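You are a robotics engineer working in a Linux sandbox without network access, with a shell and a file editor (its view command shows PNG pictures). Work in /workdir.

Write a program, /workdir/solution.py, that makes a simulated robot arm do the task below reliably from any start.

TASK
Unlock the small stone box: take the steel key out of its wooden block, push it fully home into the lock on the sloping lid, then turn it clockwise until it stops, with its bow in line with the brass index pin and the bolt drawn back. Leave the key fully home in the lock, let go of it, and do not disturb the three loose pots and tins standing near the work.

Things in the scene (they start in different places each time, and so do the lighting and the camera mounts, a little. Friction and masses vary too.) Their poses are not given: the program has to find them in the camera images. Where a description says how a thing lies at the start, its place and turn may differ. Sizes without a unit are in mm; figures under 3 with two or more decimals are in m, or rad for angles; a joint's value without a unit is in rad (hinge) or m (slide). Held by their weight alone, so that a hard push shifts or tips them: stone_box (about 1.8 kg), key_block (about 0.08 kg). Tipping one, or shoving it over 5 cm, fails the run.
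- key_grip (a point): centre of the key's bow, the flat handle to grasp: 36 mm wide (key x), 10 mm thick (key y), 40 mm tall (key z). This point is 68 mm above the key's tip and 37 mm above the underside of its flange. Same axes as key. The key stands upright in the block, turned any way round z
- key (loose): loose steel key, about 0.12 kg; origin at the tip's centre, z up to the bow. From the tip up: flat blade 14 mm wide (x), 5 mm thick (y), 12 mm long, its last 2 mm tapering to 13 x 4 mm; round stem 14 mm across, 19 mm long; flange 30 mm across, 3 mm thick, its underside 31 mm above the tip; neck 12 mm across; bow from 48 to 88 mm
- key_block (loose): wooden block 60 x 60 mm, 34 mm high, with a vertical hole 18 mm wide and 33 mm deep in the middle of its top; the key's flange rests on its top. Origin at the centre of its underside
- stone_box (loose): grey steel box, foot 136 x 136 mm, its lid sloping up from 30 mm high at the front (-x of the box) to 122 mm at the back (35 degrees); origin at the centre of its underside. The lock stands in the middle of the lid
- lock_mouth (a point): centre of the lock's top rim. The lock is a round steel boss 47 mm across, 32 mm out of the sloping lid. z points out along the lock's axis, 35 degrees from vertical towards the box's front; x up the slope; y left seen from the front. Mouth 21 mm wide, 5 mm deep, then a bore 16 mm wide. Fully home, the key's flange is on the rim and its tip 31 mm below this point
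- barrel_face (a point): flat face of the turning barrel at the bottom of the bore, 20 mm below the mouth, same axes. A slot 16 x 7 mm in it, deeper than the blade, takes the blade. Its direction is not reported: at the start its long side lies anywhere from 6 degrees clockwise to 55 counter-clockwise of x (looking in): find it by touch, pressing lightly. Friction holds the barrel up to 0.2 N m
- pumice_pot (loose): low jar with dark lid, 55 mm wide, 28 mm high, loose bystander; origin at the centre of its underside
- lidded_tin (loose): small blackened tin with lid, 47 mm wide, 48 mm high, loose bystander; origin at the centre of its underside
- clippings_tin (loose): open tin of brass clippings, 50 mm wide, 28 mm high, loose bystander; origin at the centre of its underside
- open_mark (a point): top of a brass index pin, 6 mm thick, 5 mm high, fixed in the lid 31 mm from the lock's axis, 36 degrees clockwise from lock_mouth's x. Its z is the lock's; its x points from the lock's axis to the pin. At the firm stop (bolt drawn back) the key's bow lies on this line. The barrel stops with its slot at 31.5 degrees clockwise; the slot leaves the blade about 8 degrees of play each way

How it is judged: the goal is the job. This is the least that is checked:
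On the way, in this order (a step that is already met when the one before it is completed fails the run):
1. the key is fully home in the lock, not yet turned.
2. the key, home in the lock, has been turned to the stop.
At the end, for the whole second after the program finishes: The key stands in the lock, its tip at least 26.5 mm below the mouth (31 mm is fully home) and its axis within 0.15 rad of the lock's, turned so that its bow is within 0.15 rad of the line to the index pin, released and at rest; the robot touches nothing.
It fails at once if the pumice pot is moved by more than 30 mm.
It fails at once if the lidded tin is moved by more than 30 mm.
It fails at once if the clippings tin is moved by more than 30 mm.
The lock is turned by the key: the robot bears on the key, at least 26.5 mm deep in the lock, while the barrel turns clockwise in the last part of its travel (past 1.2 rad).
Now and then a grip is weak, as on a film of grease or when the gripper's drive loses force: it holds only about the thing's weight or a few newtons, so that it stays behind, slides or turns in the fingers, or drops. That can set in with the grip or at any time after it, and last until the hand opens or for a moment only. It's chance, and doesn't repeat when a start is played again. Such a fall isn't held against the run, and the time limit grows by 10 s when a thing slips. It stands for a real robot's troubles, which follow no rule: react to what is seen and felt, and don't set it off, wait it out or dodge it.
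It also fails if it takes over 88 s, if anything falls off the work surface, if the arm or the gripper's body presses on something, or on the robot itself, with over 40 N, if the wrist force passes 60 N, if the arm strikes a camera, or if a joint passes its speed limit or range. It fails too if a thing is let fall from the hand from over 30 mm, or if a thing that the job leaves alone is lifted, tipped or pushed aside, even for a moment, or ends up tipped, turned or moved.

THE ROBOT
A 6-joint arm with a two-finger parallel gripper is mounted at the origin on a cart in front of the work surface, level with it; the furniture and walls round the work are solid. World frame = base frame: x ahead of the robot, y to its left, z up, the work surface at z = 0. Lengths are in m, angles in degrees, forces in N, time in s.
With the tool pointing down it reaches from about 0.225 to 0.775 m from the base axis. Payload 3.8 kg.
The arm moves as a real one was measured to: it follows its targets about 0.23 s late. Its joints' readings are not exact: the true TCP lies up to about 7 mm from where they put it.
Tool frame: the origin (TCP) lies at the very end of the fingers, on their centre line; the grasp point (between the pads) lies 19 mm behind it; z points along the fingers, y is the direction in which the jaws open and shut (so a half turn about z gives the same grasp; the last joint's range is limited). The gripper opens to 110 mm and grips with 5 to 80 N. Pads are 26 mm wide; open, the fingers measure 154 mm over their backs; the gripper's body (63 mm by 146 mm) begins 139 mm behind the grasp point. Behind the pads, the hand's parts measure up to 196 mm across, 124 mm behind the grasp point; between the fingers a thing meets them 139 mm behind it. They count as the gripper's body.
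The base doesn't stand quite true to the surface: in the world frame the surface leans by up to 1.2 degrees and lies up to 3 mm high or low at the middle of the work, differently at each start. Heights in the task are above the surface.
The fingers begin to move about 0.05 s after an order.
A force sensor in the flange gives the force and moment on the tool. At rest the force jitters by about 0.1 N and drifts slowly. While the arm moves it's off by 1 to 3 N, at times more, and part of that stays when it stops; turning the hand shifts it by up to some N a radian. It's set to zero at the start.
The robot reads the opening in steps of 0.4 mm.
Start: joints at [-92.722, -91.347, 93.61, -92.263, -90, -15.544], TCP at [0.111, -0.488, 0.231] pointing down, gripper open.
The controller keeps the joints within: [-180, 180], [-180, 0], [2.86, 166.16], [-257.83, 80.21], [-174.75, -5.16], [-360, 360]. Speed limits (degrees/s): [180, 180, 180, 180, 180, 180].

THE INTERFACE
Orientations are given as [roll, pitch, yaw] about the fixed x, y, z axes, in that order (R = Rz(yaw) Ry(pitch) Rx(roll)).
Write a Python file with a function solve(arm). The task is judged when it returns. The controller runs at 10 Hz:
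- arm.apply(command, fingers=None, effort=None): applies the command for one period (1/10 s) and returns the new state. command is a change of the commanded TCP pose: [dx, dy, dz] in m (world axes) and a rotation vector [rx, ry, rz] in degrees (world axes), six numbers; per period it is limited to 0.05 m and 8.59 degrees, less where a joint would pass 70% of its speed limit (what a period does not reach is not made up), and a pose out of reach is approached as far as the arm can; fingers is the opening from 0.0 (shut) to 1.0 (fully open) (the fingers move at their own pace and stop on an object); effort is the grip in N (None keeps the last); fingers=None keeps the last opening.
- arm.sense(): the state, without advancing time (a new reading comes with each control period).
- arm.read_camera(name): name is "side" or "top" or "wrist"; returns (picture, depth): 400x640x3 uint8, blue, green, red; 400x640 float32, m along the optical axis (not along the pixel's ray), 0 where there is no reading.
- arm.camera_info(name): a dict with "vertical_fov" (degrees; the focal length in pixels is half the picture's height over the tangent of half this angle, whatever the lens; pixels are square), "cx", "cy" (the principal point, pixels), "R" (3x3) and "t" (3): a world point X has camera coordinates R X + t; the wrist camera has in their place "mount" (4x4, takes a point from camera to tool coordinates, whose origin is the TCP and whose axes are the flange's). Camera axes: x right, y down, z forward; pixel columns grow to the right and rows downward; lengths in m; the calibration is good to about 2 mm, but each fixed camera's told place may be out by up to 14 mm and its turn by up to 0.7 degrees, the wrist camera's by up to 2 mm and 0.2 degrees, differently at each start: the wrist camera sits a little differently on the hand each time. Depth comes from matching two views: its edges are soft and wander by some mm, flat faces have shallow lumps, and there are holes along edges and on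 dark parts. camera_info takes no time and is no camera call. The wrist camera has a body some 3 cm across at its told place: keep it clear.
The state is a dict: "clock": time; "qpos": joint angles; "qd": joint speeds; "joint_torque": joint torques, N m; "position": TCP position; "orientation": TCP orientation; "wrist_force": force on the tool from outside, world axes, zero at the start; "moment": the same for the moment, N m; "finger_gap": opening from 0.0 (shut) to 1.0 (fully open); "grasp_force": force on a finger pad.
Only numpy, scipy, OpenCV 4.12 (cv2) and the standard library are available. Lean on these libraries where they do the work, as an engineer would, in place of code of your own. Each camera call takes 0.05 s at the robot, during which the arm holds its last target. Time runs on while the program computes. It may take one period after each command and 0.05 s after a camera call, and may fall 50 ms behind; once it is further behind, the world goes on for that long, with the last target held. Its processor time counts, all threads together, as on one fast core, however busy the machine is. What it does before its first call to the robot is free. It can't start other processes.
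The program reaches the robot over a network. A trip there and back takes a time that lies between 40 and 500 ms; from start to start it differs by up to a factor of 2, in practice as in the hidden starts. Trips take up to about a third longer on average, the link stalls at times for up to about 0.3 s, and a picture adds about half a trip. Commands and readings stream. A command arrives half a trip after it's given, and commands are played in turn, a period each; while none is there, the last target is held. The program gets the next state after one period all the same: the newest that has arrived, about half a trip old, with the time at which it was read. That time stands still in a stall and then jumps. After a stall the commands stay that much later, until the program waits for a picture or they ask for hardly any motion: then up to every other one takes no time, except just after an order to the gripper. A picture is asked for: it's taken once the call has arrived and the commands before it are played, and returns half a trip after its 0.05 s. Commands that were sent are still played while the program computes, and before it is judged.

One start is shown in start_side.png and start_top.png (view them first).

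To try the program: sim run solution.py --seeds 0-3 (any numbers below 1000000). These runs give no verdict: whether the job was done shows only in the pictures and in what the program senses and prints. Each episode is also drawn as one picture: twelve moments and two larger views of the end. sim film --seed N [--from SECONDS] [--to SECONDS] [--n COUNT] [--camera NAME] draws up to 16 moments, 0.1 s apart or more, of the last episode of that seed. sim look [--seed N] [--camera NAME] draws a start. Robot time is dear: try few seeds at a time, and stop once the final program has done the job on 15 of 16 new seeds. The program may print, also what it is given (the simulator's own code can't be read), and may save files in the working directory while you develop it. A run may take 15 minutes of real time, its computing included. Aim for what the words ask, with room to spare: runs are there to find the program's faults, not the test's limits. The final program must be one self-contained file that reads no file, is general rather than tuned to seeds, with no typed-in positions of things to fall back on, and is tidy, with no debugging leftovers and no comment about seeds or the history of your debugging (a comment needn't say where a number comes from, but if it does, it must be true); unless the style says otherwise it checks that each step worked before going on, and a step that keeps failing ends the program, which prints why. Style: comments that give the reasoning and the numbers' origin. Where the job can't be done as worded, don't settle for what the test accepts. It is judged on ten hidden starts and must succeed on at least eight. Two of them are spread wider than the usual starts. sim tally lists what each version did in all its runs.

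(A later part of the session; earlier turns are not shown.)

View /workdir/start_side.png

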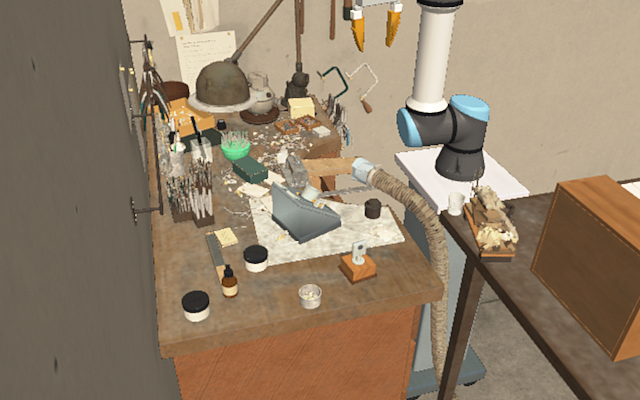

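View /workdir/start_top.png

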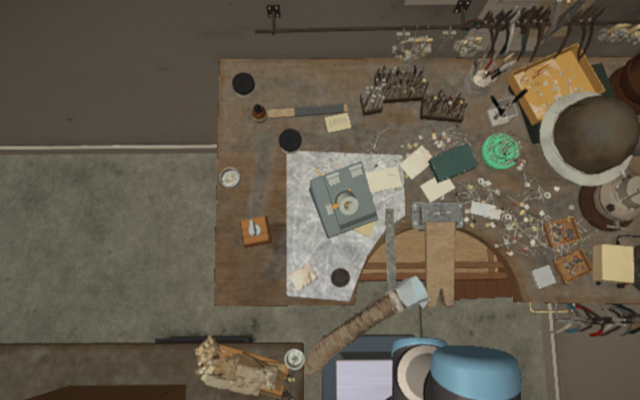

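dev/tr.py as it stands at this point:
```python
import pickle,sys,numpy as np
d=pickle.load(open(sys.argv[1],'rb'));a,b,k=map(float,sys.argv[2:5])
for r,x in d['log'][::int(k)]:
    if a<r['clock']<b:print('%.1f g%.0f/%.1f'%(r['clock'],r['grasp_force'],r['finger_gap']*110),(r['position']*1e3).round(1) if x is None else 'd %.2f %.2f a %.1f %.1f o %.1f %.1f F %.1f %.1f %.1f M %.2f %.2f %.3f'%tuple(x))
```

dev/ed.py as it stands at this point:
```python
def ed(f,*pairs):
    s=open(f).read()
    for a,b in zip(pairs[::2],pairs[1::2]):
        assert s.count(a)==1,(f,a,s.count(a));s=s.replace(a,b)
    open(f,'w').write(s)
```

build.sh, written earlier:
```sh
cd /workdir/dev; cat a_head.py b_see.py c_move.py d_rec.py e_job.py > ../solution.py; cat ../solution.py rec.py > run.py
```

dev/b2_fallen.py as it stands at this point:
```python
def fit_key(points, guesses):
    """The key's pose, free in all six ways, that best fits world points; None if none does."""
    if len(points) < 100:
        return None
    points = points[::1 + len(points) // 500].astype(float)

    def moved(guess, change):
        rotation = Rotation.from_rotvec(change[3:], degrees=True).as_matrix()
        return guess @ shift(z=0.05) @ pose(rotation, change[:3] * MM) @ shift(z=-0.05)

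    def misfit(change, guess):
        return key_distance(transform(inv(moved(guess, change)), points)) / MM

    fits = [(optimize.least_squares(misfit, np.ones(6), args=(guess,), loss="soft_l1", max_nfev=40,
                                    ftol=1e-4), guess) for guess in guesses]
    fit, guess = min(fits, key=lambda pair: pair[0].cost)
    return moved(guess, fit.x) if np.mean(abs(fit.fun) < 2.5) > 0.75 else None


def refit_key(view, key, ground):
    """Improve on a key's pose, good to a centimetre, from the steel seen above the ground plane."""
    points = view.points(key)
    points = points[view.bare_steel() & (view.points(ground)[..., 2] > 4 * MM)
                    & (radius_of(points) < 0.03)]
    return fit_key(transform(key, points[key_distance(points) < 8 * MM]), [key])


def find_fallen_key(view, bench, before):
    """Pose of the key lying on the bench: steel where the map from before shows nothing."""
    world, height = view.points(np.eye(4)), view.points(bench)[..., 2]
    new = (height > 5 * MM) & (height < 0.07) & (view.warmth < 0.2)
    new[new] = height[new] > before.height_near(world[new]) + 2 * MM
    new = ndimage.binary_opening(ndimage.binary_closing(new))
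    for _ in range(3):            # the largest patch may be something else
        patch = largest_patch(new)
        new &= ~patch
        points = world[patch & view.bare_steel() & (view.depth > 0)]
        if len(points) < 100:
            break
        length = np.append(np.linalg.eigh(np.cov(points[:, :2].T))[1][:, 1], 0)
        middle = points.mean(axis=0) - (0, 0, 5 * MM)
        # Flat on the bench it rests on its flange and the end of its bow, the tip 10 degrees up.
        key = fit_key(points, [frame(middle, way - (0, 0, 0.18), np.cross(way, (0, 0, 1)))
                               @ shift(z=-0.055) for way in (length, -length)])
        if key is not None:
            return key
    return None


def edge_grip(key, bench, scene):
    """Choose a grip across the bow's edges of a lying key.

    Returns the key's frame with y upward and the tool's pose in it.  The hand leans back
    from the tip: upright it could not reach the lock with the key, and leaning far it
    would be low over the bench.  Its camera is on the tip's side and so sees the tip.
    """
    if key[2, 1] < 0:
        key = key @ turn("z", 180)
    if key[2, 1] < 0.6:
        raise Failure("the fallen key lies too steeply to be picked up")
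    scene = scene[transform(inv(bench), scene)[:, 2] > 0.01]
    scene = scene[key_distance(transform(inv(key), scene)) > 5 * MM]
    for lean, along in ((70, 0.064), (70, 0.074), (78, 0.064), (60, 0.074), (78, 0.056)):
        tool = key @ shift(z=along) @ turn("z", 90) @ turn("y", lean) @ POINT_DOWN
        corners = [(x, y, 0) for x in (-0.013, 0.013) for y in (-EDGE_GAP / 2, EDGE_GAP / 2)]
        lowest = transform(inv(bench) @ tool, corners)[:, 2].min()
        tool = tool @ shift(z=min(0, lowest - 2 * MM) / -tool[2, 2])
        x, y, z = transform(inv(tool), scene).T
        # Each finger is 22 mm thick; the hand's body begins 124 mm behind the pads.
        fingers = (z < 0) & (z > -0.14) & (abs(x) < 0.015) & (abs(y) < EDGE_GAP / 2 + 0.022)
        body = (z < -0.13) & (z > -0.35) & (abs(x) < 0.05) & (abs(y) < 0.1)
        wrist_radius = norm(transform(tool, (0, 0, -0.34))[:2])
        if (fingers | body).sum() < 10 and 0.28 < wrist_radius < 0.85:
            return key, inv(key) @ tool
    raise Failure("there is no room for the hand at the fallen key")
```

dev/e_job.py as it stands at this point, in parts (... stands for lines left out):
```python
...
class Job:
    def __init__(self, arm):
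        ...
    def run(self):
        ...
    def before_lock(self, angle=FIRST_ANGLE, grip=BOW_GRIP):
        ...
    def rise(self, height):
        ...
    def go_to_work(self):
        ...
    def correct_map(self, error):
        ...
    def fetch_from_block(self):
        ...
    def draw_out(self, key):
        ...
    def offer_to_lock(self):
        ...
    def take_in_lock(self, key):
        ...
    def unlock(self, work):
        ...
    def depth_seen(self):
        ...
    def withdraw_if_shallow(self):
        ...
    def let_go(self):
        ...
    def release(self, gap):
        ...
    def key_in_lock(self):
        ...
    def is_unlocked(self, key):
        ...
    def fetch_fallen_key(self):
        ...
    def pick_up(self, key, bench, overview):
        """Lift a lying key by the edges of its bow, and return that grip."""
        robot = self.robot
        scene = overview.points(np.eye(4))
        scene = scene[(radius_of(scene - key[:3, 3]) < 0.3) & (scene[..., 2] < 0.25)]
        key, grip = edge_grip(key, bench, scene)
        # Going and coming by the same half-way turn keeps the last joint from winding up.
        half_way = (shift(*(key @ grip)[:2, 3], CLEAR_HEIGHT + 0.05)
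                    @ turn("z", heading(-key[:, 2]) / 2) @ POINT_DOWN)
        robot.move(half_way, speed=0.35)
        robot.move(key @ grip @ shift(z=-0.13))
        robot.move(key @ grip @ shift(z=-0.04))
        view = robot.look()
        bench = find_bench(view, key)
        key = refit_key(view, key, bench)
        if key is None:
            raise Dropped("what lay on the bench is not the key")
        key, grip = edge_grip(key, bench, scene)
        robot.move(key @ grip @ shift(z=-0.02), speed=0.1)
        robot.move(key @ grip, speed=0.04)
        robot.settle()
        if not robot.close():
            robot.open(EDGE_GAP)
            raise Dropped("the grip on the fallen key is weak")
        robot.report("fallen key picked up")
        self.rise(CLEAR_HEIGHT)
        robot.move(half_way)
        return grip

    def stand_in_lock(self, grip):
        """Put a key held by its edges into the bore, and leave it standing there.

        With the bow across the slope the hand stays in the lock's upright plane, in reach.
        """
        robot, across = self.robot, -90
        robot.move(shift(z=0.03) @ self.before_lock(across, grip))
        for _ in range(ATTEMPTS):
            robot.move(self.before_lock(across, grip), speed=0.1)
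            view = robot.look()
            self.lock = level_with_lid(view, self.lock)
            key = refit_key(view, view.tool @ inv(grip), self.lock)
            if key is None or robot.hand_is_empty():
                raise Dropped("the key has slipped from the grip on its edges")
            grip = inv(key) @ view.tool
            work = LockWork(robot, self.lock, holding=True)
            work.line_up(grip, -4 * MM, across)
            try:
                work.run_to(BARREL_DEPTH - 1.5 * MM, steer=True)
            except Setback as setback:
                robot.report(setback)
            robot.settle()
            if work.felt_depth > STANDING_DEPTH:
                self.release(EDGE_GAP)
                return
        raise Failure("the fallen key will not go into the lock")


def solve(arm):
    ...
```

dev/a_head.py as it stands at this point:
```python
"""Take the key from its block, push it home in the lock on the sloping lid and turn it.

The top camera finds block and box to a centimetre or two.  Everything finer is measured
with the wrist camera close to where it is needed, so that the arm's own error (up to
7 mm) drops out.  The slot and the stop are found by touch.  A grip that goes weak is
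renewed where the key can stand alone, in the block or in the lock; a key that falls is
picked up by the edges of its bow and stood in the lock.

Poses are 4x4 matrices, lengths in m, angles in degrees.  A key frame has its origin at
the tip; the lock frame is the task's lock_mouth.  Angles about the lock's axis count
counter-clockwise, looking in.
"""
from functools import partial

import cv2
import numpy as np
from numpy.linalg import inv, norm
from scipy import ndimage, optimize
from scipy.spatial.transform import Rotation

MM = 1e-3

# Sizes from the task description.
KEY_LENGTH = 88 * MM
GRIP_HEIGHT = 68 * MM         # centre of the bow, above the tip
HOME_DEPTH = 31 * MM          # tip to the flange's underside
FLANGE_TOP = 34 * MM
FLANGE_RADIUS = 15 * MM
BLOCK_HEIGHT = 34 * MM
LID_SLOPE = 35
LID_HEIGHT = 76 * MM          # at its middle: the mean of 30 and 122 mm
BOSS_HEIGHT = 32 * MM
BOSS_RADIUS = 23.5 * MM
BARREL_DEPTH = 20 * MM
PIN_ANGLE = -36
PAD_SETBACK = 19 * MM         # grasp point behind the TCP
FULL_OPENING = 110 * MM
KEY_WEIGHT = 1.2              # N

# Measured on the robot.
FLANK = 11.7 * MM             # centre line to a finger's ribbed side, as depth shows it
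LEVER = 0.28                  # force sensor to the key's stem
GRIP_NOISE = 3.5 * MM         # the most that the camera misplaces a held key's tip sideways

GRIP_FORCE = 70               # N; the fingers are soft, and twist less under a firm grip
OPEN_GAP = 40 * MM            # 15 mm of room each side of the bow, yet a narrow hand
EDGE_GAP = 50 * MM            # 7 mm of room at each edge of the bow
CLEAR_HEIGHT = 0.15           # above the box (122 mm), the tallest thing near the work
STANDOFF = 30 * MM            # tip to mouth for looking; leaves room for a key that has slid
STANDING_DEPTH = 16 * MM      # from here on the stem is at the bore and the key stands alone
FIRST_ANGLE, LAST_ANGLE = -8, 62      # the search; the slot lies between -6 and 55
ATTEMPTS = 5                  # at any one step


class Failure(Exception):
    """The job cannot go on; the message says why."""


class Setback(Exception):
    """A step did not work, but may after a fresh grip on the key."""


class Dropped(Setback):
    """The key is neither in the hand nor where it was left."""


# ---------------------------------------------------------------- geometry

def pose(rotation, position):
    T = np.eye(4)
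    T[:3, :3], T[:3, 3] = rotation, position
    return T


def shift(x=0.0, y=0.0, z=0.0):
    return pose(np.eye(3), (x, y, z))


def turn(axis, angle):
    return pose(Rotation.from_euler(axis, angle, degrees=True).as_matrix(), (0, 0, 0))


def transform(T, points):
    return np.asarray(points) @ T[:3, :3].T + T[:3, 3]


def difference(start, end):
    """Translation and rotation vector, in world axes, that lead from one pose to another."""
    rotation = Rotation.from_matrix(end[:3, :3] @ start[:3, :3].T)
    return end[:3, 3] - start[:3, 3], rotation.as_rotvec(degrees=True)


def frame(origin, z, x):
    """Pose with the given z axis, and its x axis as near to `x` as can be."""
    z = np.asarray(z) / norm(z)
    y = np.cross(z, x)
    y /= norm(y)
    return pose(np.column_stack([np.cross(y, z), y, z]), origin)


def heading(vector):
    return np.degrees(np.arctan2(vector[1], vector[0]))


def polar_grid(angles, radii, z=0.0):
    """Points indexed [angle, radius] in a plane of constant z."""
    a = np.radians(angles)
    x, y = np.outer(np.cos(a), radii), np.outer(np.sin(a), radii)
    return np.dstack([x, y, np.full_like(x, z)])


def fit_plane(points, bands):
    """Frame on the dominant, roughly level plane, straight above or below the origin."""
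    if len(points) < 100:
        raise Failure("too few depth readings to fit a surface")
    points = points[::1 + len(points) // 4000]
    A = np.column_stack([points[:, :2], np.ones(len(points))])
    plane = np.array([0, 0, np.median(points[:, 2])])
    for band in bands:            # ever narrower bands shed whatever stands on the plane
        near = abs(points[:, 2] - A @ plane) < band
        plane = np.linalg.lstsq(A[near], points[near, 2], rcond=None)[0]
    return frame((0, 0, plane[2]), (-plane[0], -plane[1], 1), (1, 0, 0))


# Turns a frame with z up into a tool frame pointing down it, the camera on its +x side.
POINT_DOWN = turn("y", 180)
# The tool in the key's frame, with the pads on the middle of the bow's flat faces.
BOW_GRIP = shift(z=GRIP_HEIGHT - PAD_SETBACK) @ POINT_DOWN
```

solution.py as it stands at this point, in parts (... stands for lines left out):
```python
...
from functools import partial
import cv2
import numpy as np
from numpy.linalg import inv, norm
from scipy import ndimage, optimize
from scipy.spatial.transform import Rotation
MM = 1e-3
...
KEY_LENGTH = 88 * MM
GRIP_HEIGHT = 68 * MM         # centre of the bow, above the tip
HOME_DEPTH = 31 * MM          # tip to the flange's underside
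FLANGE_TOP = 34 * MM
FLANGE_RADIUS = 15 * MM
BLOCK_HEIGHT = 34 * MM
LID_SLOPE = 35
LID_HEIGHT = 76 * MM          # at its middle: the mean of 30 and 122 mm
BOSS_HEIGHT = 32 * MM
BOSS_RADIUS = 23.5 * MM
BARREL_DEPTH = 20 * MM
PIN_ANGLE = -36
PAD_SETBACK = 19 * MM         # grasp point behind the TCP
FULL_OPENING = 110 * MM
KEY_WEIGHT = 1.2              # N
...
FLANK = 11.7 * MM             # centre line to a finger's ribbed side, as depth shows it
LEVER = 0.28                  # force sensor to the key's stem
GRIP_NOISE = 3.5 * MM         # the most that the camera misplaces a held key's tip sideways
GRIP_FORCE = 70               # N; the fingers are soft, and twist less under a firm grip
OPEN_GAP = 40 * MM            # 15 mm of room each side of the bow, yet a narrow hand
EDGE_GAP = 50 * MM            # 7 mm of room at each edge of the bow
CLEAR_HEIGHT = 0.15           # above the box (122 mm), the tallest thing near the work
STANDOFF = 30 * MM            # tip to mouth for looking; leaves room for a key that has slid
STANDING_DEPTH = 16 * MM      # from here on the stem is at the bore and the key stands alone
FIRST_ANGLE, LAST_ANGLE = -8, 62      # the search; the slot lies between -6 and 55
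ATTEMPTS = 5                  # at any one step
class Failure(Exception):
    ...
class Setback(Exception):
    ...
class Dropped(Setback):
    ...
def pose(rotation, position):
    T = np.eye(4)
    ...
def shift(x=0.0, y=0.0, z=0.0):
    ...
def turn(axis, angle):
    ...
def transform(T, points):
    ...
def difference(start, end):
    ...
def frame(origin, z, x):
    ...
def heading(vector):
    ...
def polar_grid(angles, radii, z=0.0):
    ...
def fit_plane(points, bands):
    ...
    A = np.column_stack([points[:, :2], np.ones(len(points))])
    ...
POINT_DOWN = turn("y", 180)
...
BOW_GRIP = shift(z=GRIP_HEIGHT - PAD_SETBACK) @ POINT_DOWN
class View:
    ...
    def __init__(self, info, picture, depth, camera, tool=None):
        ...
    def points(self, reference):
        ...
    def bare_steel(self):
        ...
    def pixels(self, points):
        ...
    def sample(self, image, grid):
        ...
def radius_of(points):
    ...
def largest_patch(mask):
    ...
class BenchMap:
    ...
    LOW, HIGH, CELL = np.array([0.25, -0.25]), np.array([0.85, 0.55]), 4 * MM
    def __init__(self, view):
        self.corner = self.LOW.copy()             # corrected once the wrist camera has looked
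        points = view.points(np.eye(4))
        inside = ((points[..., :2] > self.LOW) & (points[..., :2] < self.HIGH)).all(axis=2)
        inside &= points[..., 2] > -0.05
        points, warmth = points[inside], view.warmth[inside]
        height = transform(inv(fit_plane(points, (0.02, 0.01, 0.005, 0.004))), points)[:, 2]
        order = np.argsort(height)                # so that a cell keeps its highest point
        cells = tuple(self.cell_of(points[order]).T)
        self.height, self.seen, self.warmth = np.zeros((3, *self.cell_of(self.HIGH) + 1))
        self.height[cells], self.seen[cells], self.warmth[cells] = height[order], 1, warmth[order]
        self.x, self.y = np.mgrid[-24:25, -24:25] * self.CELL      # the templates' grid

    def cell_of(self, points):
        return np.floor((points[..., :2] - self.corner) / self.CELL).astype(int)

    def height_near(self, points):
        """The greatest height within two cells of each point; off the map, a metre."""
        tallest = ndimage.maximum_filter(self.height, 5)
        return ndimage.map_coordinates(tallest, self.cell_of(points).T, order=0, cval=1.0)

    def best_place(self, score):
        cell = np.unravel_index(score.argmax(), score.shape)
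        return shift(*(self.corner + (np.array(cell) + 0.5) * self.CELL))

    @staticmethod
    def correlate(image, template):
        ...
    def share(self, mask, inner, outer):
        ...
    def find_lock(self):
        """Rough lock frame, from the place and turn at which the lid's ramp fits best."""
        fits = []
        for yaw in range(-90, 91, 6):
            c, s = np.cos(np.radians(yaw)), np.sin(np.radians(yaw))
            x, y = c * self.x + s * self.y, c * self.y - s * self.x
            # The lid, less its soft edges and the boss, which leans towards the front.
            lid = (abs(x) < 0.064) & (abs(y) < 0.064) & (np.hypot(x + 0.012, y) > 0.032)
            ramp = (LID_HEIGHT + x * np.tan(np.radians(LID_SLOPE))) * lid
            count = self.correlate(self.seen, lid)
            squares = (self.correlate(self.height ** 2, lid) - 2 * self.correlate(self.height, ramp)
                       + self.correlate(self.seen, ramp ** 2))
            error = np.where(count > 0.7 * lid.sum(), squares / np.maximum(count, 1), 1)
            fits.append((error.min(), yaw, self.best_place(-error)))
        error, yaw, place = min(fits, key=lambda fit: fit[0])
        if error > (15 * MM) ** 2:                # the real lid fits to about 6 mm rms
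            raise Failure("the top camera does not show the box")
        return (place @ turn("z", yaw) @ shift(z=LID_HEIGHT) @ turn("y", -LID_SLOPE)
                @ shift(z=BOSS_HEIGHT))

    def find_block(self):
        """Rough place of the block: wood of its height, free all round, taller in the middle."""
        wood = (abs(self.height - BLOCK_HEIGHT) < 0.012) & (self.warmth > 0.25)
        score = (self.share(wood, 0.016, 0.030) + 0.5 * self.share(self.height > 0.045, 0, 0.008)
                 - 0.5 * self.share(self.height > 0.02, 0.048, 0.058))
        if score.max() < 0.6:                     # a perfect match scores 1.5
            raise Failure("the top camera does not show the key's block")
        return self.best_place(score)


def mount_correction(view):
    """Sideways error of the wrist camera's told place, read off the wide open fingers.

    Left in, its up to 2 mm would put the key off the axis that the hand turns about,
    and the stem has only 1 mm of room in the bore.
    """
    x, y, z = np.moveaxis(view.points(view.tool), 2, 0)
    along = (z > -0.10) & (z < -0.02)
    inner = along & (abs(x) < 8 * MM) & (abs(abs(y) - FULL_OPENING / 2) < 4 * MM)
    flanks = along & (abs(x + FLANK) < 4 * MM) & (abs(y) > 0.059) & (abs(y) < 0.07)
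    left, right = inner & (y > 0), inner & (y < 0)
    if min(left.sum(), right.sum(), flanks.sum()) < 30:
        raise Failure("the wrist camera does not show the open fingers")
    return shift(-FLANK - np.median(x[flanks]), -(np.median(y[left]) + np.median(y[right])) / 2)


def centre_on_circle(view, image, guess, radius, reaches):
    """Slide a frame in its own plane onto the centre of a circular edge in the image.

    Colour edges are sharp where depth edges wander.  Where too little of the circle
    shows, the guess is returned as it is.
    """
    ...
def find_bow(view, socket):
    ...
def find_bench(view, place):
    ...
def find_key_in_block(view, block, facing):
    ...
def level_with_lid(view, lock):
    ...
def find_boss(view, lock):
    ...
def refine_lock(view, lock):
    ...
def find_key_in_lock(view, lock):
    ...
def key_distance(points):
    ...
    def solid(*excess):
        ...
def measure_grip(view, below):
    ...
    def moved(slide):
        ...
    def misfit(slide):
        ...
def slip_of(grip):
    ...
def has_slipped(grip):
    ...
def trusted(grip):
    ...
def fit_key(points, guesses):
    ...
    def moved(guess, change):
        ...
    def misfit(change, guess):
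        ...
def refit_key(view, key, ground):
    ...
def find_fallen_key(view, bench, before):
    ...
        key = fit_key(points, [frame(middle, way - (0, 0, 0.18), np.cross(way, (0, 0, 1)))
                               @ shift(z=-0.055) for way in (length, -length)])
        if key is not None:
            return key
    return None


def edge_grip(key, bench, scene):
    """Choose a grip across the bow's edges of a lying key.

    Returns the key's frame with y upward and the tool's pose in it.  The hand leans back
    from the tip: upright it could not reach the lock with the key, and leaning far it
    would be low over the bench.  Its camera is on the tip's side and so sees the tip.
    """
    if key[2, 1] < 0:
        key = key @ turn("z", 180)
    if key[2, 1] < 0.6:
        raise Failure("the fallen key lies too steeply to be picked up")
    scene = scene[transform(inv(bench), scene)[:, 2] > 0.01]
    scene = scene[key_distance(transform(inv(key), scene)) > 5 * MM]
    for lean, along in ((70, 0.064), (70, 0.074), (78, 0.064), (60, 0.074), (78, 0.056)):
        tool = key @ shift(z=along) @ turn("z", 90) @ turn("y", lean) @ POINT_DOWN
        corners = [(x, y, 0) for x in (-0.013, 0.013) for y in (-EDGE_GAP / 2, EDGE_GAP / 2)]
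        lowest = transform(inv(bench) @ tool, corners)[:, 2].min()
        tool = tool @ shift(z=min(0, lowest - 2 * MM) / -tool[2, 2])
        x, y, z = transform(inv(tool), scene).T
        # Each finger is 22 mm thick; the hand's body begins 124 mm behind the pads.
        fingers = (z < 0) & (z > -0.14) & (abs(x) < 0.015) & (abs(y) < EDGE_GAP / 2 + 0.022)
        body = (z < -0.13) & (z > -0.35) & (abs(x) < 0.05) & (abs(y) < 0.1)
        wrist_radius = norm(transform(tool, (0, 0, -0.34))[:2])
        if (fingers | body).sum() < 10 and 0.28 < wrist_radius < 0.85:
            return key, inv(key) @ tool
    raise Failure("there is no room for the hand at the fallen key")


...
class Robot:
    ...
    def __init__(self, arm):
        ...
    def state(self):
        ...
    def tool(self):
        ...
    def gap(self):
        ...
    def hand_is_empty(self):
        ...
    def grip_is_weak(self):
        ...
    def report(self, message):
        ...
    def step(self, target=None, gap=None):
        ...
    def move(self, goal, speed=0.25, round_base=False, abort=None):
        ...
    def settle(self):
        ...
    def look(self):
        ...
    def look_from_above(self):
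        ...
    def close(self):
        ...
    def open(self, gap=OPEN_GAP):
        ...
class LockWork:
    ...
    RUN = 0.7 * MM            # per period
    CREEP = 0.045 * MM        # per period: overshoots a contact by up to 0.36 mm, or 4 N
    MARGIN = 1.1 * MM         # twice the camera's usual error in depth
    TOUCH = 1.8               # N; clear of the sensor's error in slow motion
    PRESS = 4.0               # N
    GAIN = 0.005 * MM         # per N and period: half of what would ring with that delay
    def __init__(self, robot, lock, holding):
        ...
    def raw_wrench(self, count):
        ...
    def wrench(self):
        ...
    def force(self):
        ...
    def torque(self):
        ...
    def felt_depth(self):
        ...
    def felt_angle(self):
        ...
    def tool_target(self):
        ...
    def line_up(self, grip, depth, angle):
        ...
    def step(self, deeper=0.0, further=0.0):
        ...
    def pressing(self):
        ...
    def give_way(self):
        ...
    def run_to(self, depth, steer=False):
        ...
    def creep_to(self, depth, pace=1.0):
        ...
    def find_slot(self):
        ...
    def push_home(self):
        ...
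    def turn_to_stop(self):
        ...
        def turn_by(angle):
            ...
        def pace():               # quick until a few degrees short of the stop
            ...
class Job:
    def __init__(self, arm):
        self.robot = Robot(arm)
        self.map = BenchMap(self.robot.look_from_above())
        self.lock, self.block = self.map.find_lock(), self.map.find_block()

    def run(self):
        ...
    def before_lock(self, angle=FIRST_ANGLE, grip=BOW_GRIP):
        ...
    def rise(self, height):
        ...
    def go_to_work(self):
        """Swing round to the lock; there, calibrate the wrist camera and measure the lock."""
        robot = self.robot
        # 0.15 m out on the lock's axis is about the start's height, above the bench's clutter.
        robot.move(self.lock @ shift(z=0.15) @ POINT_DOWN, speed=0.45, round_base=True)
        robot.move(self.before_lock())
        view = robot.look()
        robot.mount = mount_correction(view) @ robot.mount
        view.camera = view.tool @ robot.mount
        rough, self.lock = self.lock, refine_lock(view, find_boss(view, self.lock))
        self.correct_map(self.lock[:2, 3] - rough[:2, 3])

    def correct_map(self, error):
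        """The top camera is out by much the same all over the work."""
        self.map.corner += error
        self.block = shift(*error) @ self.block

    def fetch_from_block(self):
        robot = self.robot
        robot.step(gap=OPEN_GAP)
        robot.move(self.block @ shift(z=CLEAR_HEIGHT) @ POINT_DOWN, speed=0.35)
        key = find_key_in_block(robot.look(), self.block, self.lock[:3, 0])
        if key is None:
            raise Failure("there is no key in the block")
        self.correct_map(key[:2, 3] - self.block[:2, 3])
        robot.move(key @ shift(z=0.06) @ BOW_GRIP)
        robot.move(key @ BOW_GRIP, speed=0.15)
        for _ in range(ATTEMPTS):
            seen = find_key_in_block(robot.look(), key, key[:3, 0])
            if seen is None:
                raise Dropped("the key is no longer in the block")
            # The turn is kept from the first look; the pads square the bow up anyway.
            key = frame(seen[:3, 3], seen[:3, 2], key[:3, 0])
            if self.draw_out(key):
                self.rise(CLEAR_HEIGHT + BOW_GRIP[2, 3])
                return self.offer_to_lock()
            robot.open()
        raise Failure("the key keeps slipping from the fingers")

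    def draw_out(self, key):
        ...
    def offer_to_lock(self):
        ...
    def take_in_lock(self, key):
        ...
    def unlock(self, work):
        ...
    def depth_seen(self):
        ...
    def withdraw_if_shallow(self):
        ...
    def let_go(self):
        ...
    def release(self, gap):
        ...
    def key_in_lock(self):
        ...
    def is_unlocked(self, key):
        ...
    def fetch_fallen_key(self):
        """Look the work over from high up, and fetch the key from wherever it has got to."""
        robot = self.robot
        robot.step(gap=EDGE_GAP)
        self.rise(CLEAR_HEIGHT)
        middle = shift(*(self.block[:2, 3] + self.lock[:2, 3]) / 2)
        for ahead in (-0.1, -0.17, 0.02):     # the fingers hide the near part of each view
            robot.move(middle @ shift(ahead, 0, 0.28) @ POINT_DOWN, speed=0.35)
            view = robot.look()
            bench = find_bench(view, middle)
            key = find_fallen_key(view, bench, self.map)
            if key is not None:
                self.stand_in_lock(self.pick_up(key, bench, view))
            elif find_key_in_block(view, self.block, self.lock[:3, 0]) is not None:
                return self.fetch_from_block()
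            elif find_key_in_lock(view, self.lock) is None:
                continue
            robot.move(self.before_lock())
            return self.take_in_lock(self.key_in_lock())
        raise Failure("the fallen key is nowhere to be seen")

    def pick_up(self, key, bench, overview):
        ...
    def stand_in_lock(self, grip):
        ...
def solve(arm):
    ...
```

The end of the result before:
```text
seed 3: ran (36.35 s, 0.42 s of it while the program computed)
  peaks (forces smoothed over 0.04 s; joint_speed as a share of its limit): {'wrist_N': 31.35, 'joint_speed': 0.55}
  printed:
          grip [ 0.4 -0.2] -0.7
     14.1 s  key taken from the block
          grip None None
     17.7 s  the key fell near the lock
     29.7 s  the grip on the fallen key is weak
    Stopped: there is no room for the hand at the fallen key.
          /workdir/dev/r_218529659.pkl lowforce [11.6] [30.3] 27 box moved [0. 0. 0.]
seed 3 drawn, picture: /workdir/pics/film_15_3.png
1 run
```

```bash
cd /workdir/dev; python3 tr.py r_218529659.pkl 14.5 18 3;python3 tr.py r_218529659.pkl 26 31 3; cat > vs.py <<'E'
import pickle,sys,cv2,numpy as np
d=pickle.load(open(sys.argv[1],'rb'));ims=[cv2.putText(cv2.convertScaleAbs(s[2],alpha=1.3),'%d %.1f'%(i,s[4]['clock']),(5,20),0,.7,(0,0,255),2) for i,s in enumerate(d['shots'])][int(sys.argv[2]):][:6]
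if len(ims)%2:ims.append(ims[0]*0)
cv2.imwrite('v.png',np.vstack([np.hstack(ims[i:i+2]) for i in range(0,len(ims),2)]))
E
python3 vs.py r_218529659.pkl 5; sim film --seed 3 --from 25 --to 31 --n 6 --camera wrist
```

View /workdir/dev/v.png

```text
14.6 g71/7.7 [435.8 261.   97.4]
14.9 g71/7.7 [436.3 261.1 133.1]
15.2 g71/7.7 [436.7 261.2 179.7]
15.5 g71/7.7 [440.  255.5 196.5]
15.8 g71/7.7 [462.8 225.  190.6]
16.0 g71/7.7 [491.2 186.9 181.9]
16.4 g0/14.2 [537.8 121.8 167.8]
16.7 g0/0.4 [557.9  91.4 162.1]
17.0 g0/0.4 [561.5  85.7 161.4]
17.3 g0/0.4 [561.8  85.3 161.4]
18.0 g0/0.4 [561.8  85.2 161.4]
26.0 g0/50.0 [431.9 126.   63.2]
26.3 g0/50.0 [432.2 129.8  53.9]
26.6 g0/50.0 [431.5 132.9  45.4]
26.9 g0/50.0 [430.7 135.7  37.8]
27.2 g0/50.0 [430.5 136.3  36.3]
27.5 g0/50.0 [430.5 136.4  36.1]
27.8 g39/21.1 [430.5 136.4  36.1]
28.1 g14/0.4 [432.6 136.1  37.7]
28.4 g14/0.4 [432.6 136.1  37.7]
28.7 g14/0.4 [432.6 136.1  37.7]
29.0 g14/0.4 [432.6 136.1  37.7]
29.3 g14/0.4 [432.6 136.1  37.7]
29.6 g7/42.7 [431.6 136.5  37.1]
29.9 g8/50.0 [431.8 136.4  37.2]
30.2 g8/50.0 [431.8 136.3  37.2]
30.5 g0/50.0 [430.5 136.3  53.8]
30.8 g0/50.0 [431.5 136.1 112.4]
picture: /workdir/dev/pics/part_0_3.png
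```

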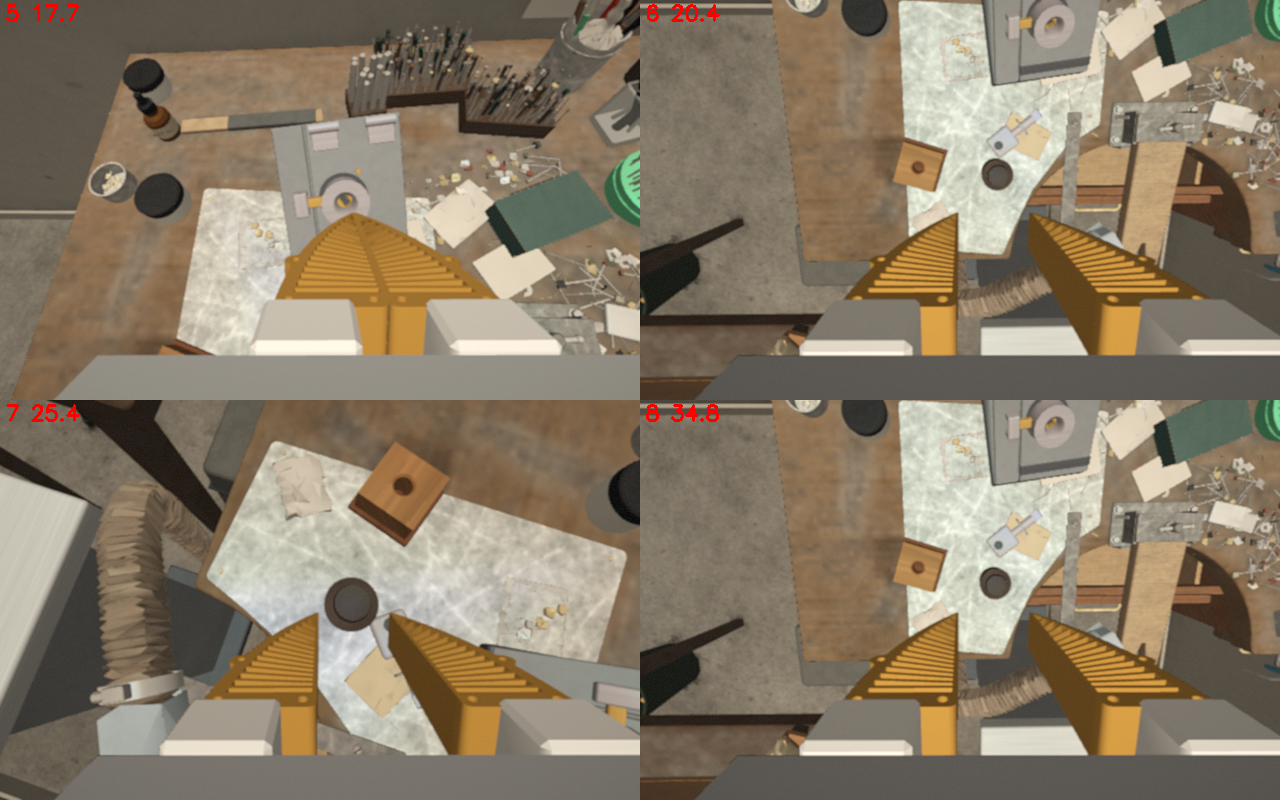

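```bash
cd /workdir/dev; cat > t2.py <<'E'
exec(open('../solution.py').read())
import pickle,sys,time
np.set_printoptions(suppress=True,precision=3,linewidth=150)
d=pickle.load(open(sys.argv[1],'rb'))
def V(i):
    n,info,im,dep,s,mount,L=d['shots'][i]
    if n=='top':return View(info,im,dep,inv(pose(info['R'],info['t'])))
    T=pose(Rotation.from_euler('xyz',s['orientation'],degrees=True).as_matrix(),s['position']);return View(info,im,dep,T@mount,T)
M=BenchMap(V(0));L0=M.find_lock();B0=M.find_block();L=d['shots'][2][-1];e=(L-L0)[:2,3];K=find_key_in_block(V(2),shift(*e)@B0,[1,0,0]);e2=(K-B0)[:2,3];print(e,e2);M.corner+=e2
def draw(v,key,im):
    for P in ([(x,y,z) for x,z in((-18,48),(18,48),(18,88),(-18,88)) for y in(5,)],[(0,0,0),(0,0,48)]):
        cv2.polylines(im,[v.pixels(transform(key,np.array(P)*MM)).round().astype('i4')],True,(0,0,255))
out=[]
for i in map(int,sys.argv[2:]):
    v=V(i);bench=find_bench(v,shift(*(K+L)[:2,3]/2));t=time.time();key=find_fallen_key(v,bench,M);print(key,time.time()-t)
    im=v.picture.astype('u1');w=v.points(np.eye(4));h=v.points(bench)[...,2];ok=np.isfinite(h);old=np.zeros_like(h);old[ok]=M.height_near(w[ok])
    if key is not None:draw(v,key,im)
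    cm=lambda h:cv2.applyColorMap(np.clip(np.nan_to_num(h)/.06*255,0,255).astype('u1'),cv2.COLORMAP_TURBO)
    out.append(np.hstack([a[:250,200:520] for a in(im,cm(h),cm(old))]))
cv2.imwrite('v.png',cv2.resize(np.vstack(out),None,fx=2,fy=2))
E
python3 t2.py r_218529659.pkl 6 8
```

View /workdir/dev/v.png

```text
[-0.002  0.021] [-0.004  0.015]
[[-0.946  0.021  0.322  0.404]
 [-0.322  0.004 -0.947  0.206]
 [-0.021 -1.     0.003  0.034]
 [ 0.     0.     0.     1.   ]] 0.11598920822143555
[[-0.781  0.007 -0.624  0.451]
 [ 0.624  0.01  -0.781  0.199]
 [ 0.001 -1.    -0.012  0.035]
 [ 0.     0.     0.     1.   ]] 0.0952608585357666
```

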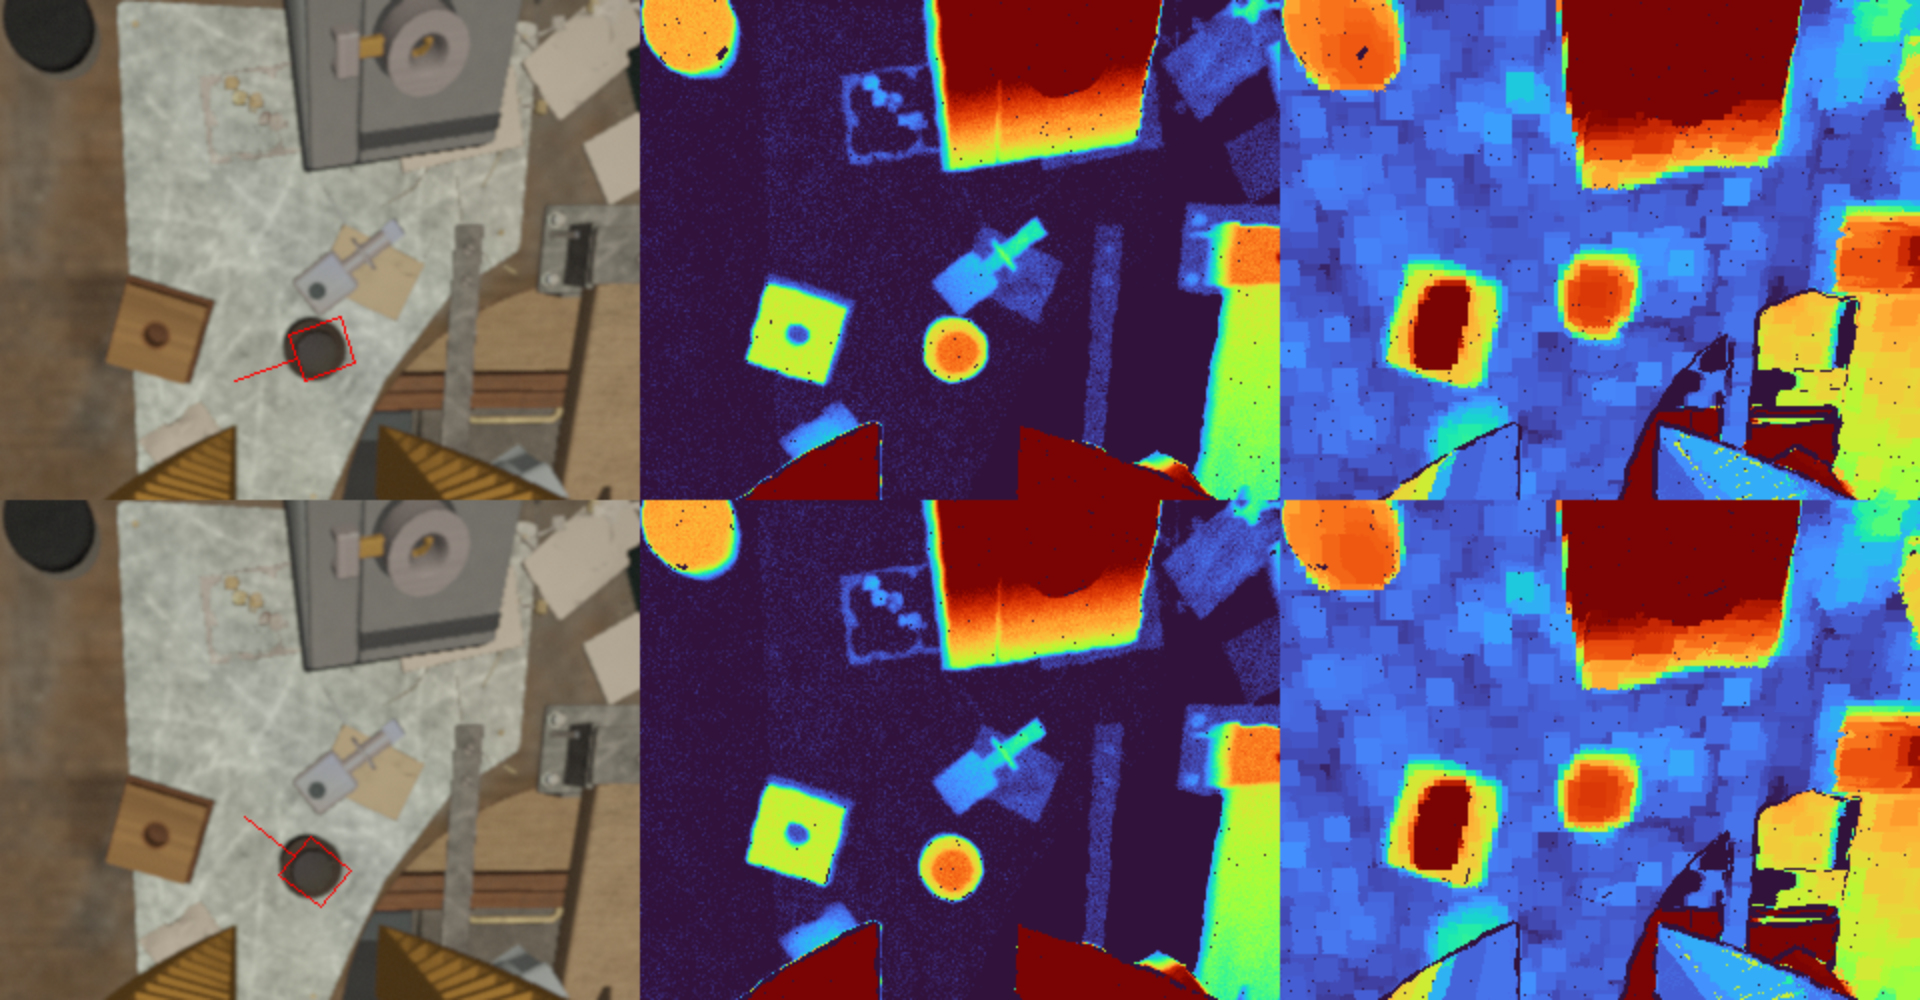

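```bash
cd /workdir/dev; python3 - <<'E'
from ed import ed
s=open('b_see.py').read()
a=s.index('    def height_near');b=s.index('    def best_place')
open('b_see.py','w').write(s[:a]+s[b:])
ed('b_see.py','''        self.corner = self.LOW.copy()             # corrected once the wrist camera has looked
''','','- self.corner)','- self.LOW)','(self.corner +','(self.LOW +',
'inside &= points[..., 2] > -0.05','inside &= (points[..., 2] > -0.05) & (points[..., 2] < 0.2)',
'''            c, s = np.cos(np.radians(yaw)), np.sin(np.radians(yaw))
            x, y = c * self.x + s * self.y, c * self.y - s * self.x
''','''            x, y = self.turned_grid(yaw)
''','''    def best_place(''','''    def turned_grid(self, yaw):
        c, s = np.cos(np.radians(yaw)), np.sin(np.radians(yaw))
        return c * self.x + s * self.y, c * self.y - s * self.x

    def best_place(''',
'''        return self.best_place(score)

''','''        return self.best_place(score)

    def lying_keys(self):
        """The likeliest poses of a key lying on the bench, best first.

        It rests on its flange and the end of its bow, the tip 10 degrees up: the bow's face
        is then 10 to 17 mm high and the stem about 24, with bare bench beside both.
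        """
        grey = (self.warmth < 0.2) & (self.height < 0.045)
        bow_high, stem_high = grey & (abs(self.height - 0.015) < 0.008), grey & (self.height > 0.015)
        bare = (self.seen > 0) & (self.height < 0.007)
        found = []
        for yaw in range(0, 360, 10):
            x, y = self.turned_grid(yaw)          # x runs from tip to bow, zero half-way
            bow = (x > 0.006) & (x < 0.042) & (abs(y) < 0.016)
            stem = (x > -0.042) & (x < 0.002) & (abs(y) < 0.005)
            beside = (abs(x) < 0.046) & (abs(abs(y) - np.where(x < -0.018, 0.017, 0.028)) < 0.004)
            score = sum(self.correlate(mask, part / part.sum())
                        for mask, part in ((bow_high, bow), (stem_high, stem), (bare, beside)))
            found.append((score.max(), self.best_place(score) @ turn("z", yaw + 90) @ shift(z=0.013)
                          @ turn("x", 100) @ shift(z=-KEY_LENGTH / 2)))
        found.sort(key=lambda pair: -pair[0])
        return [key for score, key in found[:5] if score > 1.8]       # a perfect match scores 3

''')
s=open('b2_fallen.py').read()
s='''def fit_key(view, key, ground):
    """The key's pose, free in all six ways, from a guess good to a centimetre; None if it is not there.

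    Only steel above the ground plane counts.  Any flat lid would pass for the bow, so
    blade, stem and both ends of the bow must each be seen in their place.
    """
    points = view.points(np.eye(4))
    points = points[view.bare_steel() & (view.points(ground)[..., 2] > 6 * MM)
                    & (norm(points - transform(key, (0, 0, KEY_LENGTH / 2)), axis=2) < 0.065)]

    def moved(change):            # turned about its middle, which keeps the six numbers apart
        rotation = Rotation.from_rotvec(change[3:], degrees=True).as_matrix()
        return key @ shift(z=0.05) @ pose(rotation, change[:3] * MM) @ shift(z=-0.05)

    def misfit(change, near):
        return key_distance(transform(inv(moved(change)), near)) / MM

    for reach in (8 * MM, 4 * MM):
        near = points[key_distance(transform(inv(key), points)) < reach]
        if len(near) < 100:
            return None
        fit = optimize.least_squares(misfit, np.ones(6), args=(near[::1 + len(near) // 600],),
                                     loss="soft_l1", max_nfev=40, ftol=1e-4)
        key = moved(fit.x)
    near = transform(inv(key), near)
    along = near[abs(key_distance(near)) < 2 * MM, 2]
    shares = np.histogram(along, np.array([0, 12, 30, 48, 68, 88]) * MM)[0] / len(near)
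    return key if shares.sum() > 0.75 and shares.min() > 0.02 else None


def find_fallen_key(view, bench):
    """Pose of the key lying on the bench; None if the view does not show it."""
    fits = (fit_key(view, guess, bench) for guess in BenchMap(view).lying_keys())
    return next((key for key in fits if key is not None), None)


'''+s[s.index('def edge_grip'):]
open('b2_fallen.py','w').write(s)
s=open('e_job.py').read().replace('refit_key','fit_key').replace('bench, self.map)','bench)');open('e_job.py','w').write(s)
ed('e_job.py','''        self.map = BenchMap(self.robot.look_from_above())
        self.lock, self.block = self.map.find_lock(), self.map.find_block()''','''        bench = BenchMap(self.robot.look_from_above())
        self.lock, self.block = bench.find_lock(), bench.find_block()''',
'''        self.correct_map(self.lock[:2, 3] - rough[:2, 3])

    def correct_map(self, error):
        """The top camera is out by much the same all over the work."""
        self.map.corner += error
        self.block = shift(*error) @ self.block
''','''        # The top camera is out by much the same at the block as here.
        self.block = shift(*(self.lock[:2, 3] - rough[:2, 3])) @ self.block
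''','self.correct_map(key[:2, 3] - self.block[:2, 3])','self.block = shift(*key[:2, 3])')
E
cat > t2.py <<'E'
exec(open('../solution.py').read())
import pickle,sys,time
np.set_printoptions(suppress=True,precision=3,linewidth=150)
d=pickle.load(open(sys.argv[1],'rb'))
def V(i):
    n,info,im,dep,s,mount,L=d['shots'][i]
    T=pose(Rotation.from_euler('xyz',s['orientation'],degrees=True).as_matrix(),s['position']);return View(info,im,dep,T@mount,T)
L=d['shots'][2][-1]
def draw(v,key,im):
    for P in ([(x,y,z) for x,z in((-18,48),(18,48),(18,88),(-18,88)) for y in(5,)],[(0,0,0),(0,0,48)]):
        cv2.polylines(im,[v.pixels(transform(key,np.array(P)*MM)).round().astype('i4')],True,(0,0,255))
out=[]
for i in map(int,sys.argv[2:]):
    v=V(i);bench=find_bench(v,shift(.5,.2));t=time.process_time();key=find_fallen_key(v,bench);print(key,time.process_time()-t)
    im=v.picture.astype('u1');w=v.points(np.eye(4))
    if key is not None:
        draw(v,key,im)
        try:
            k,g=edge_grip(key,bench,w[w[...,2]<.25]);print('tool',k@g,'at lock',L@turn('z',-90)@g,sep='\n')
        except Failure as e:print(e)
    out.append(im)
cv2.imwrite('v.png',np.vstack(out))
E
sh build.sh; OMP_NUM_THREADS=1 python3 t2.py r_218529659.pkl 6 8 2
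```

```text
[[-0.807 -0.092 -0.584  0.511]
 [-0.591  0.091  0.802  0.08 ]
 [-0.021  0.992 -0.128  0.019]
 [ 0.     0.     0.     1.   ]] 0.32654429900000004
there is no room for the hand at the fallen key
[[-0.809 -0.091 -0.581  0.511]
 [-0.588  0.089  0.804  0.08 ]
 [-0.021  0.992 -0.126  0.019]
 [ 0.     0.     0.     1.   ]] 0.3229427
there is no room for the hand at the fallen key
None 0.6041873879999999
```

```bash
cd /workdir/dev; python3 - <<'E'
from ed import ed
ed('b2_fallen.py','((70, 0.064), (70, 0.074), (78, 0.064), (60, 0.074), (78, 0.056))','product((70, 78, 60, 86), (0.064, 0.074, 0.052))',
'def edge_grip(key, bench, scene)','def edge_grip(key, bench, scene, destination)',
'''        wrist_radius = norm(transform(tool, (0, 0, -0.34))[:2])
        if (fingers | body).sum() < 10 and 0.28 < wrist_radius < 0.85:
            return key, inv(key) @ tool
''','''        grip = inv(key) @ tool
        # The wrist, 0.34 m behind the TCP, must be within the arm's span at both ends of the trip.
        spans = [norm(transform(place @ grip, (0, 0, -0.34))[:2]) for place in (key, destination)]
        if (fingers | body).sum() < 10 and min(spans) > 0.28 and max(spans) < 0.83:
            return key, grip
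''')
s=open('e_job.py').read().replace('edge_grip(key, bench, scene)','edge_grip(key, bench, scene, destination)').replace(', across',', ACROSS').replace('(across','(ACROSS')
open('e_job.py','w').write(s)
ed('e_job.py','''        scene = overview.points(np.eye(4))
''','''        destination = self.lock @ turn("z", ACROSS) @ shift(z=-BARREL_DEPTH)
        scene = overview.points(np.eye(4))
''','''standing there.

        With the bow across the slope the hand stays in the lock's upright plane, in reach.
        """
        robot, ACROSS = self.robot, -90''','''standing there."""
        robot = self.robot''')
ed('a_head.py','ATTEMPTS =','ACROSS = -90                  # a key held by its edges goes in so: the hand is then above it\nATTEMPTS =','partial\n','partial\nfrom itertools import product\n')
E
sh build.sh; OMP_NUM_THREADS=1; sed -i "s/w\[w\[...,2\]<.25\])/w[w[...,2]<.25],L@turn('z',-90)@shift(z=-.02))/" t2.py; python3 t2.py r_218529659.pkl 6 8;  cat run.py f_drop.py > drop.py; cd ..; sim run dev/drop.py --seeds 9
```

```text
[[-0.807 -0.092 -0.584  0.511]
 [-0.591  0.091  0.802  0.08 ]
 [-0.021  0.992 -0.128  0.019]
 [ 0.     0.     0.     1.   ]] 0.513867767
there is no room for the hand at the fallen key
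[[-0.809 -0.091 -0.581  0.511]
 [-0.588  0.089  0.804  0.08 ]
 [-0.021  0.992 -0.126  0.019]
 [ 0.     0.     0.     1.   ]] 0.6573104940000001
there is no room for the hand at the fallen key
seed 9: ran (53.57 s, 1.26 s of it while the program computed)
  peaks (forces smoothed over 0.04 s; joint_speed as a share of its limit): {'wrist_N': 2.65, 'joint_speed': 0.5}
  printed:
          grip [-2.4  0. ] 1.4
     15.8 s  key taken from the block
     18.3 s  the key fell on the way to the lock
     27.9 s  what lay on the bench is not the key
     44.2 s  what lay on the bench is not the key
    Stopped: there is no room for the hand at the fallen key.
          /workdir/dev/r_219140015.pkl lowforce [] [] 0 box moved [0. 0. 0.]
seed 9 drawn, picture: /workdir/pics/film_16_9.png
1 run
```

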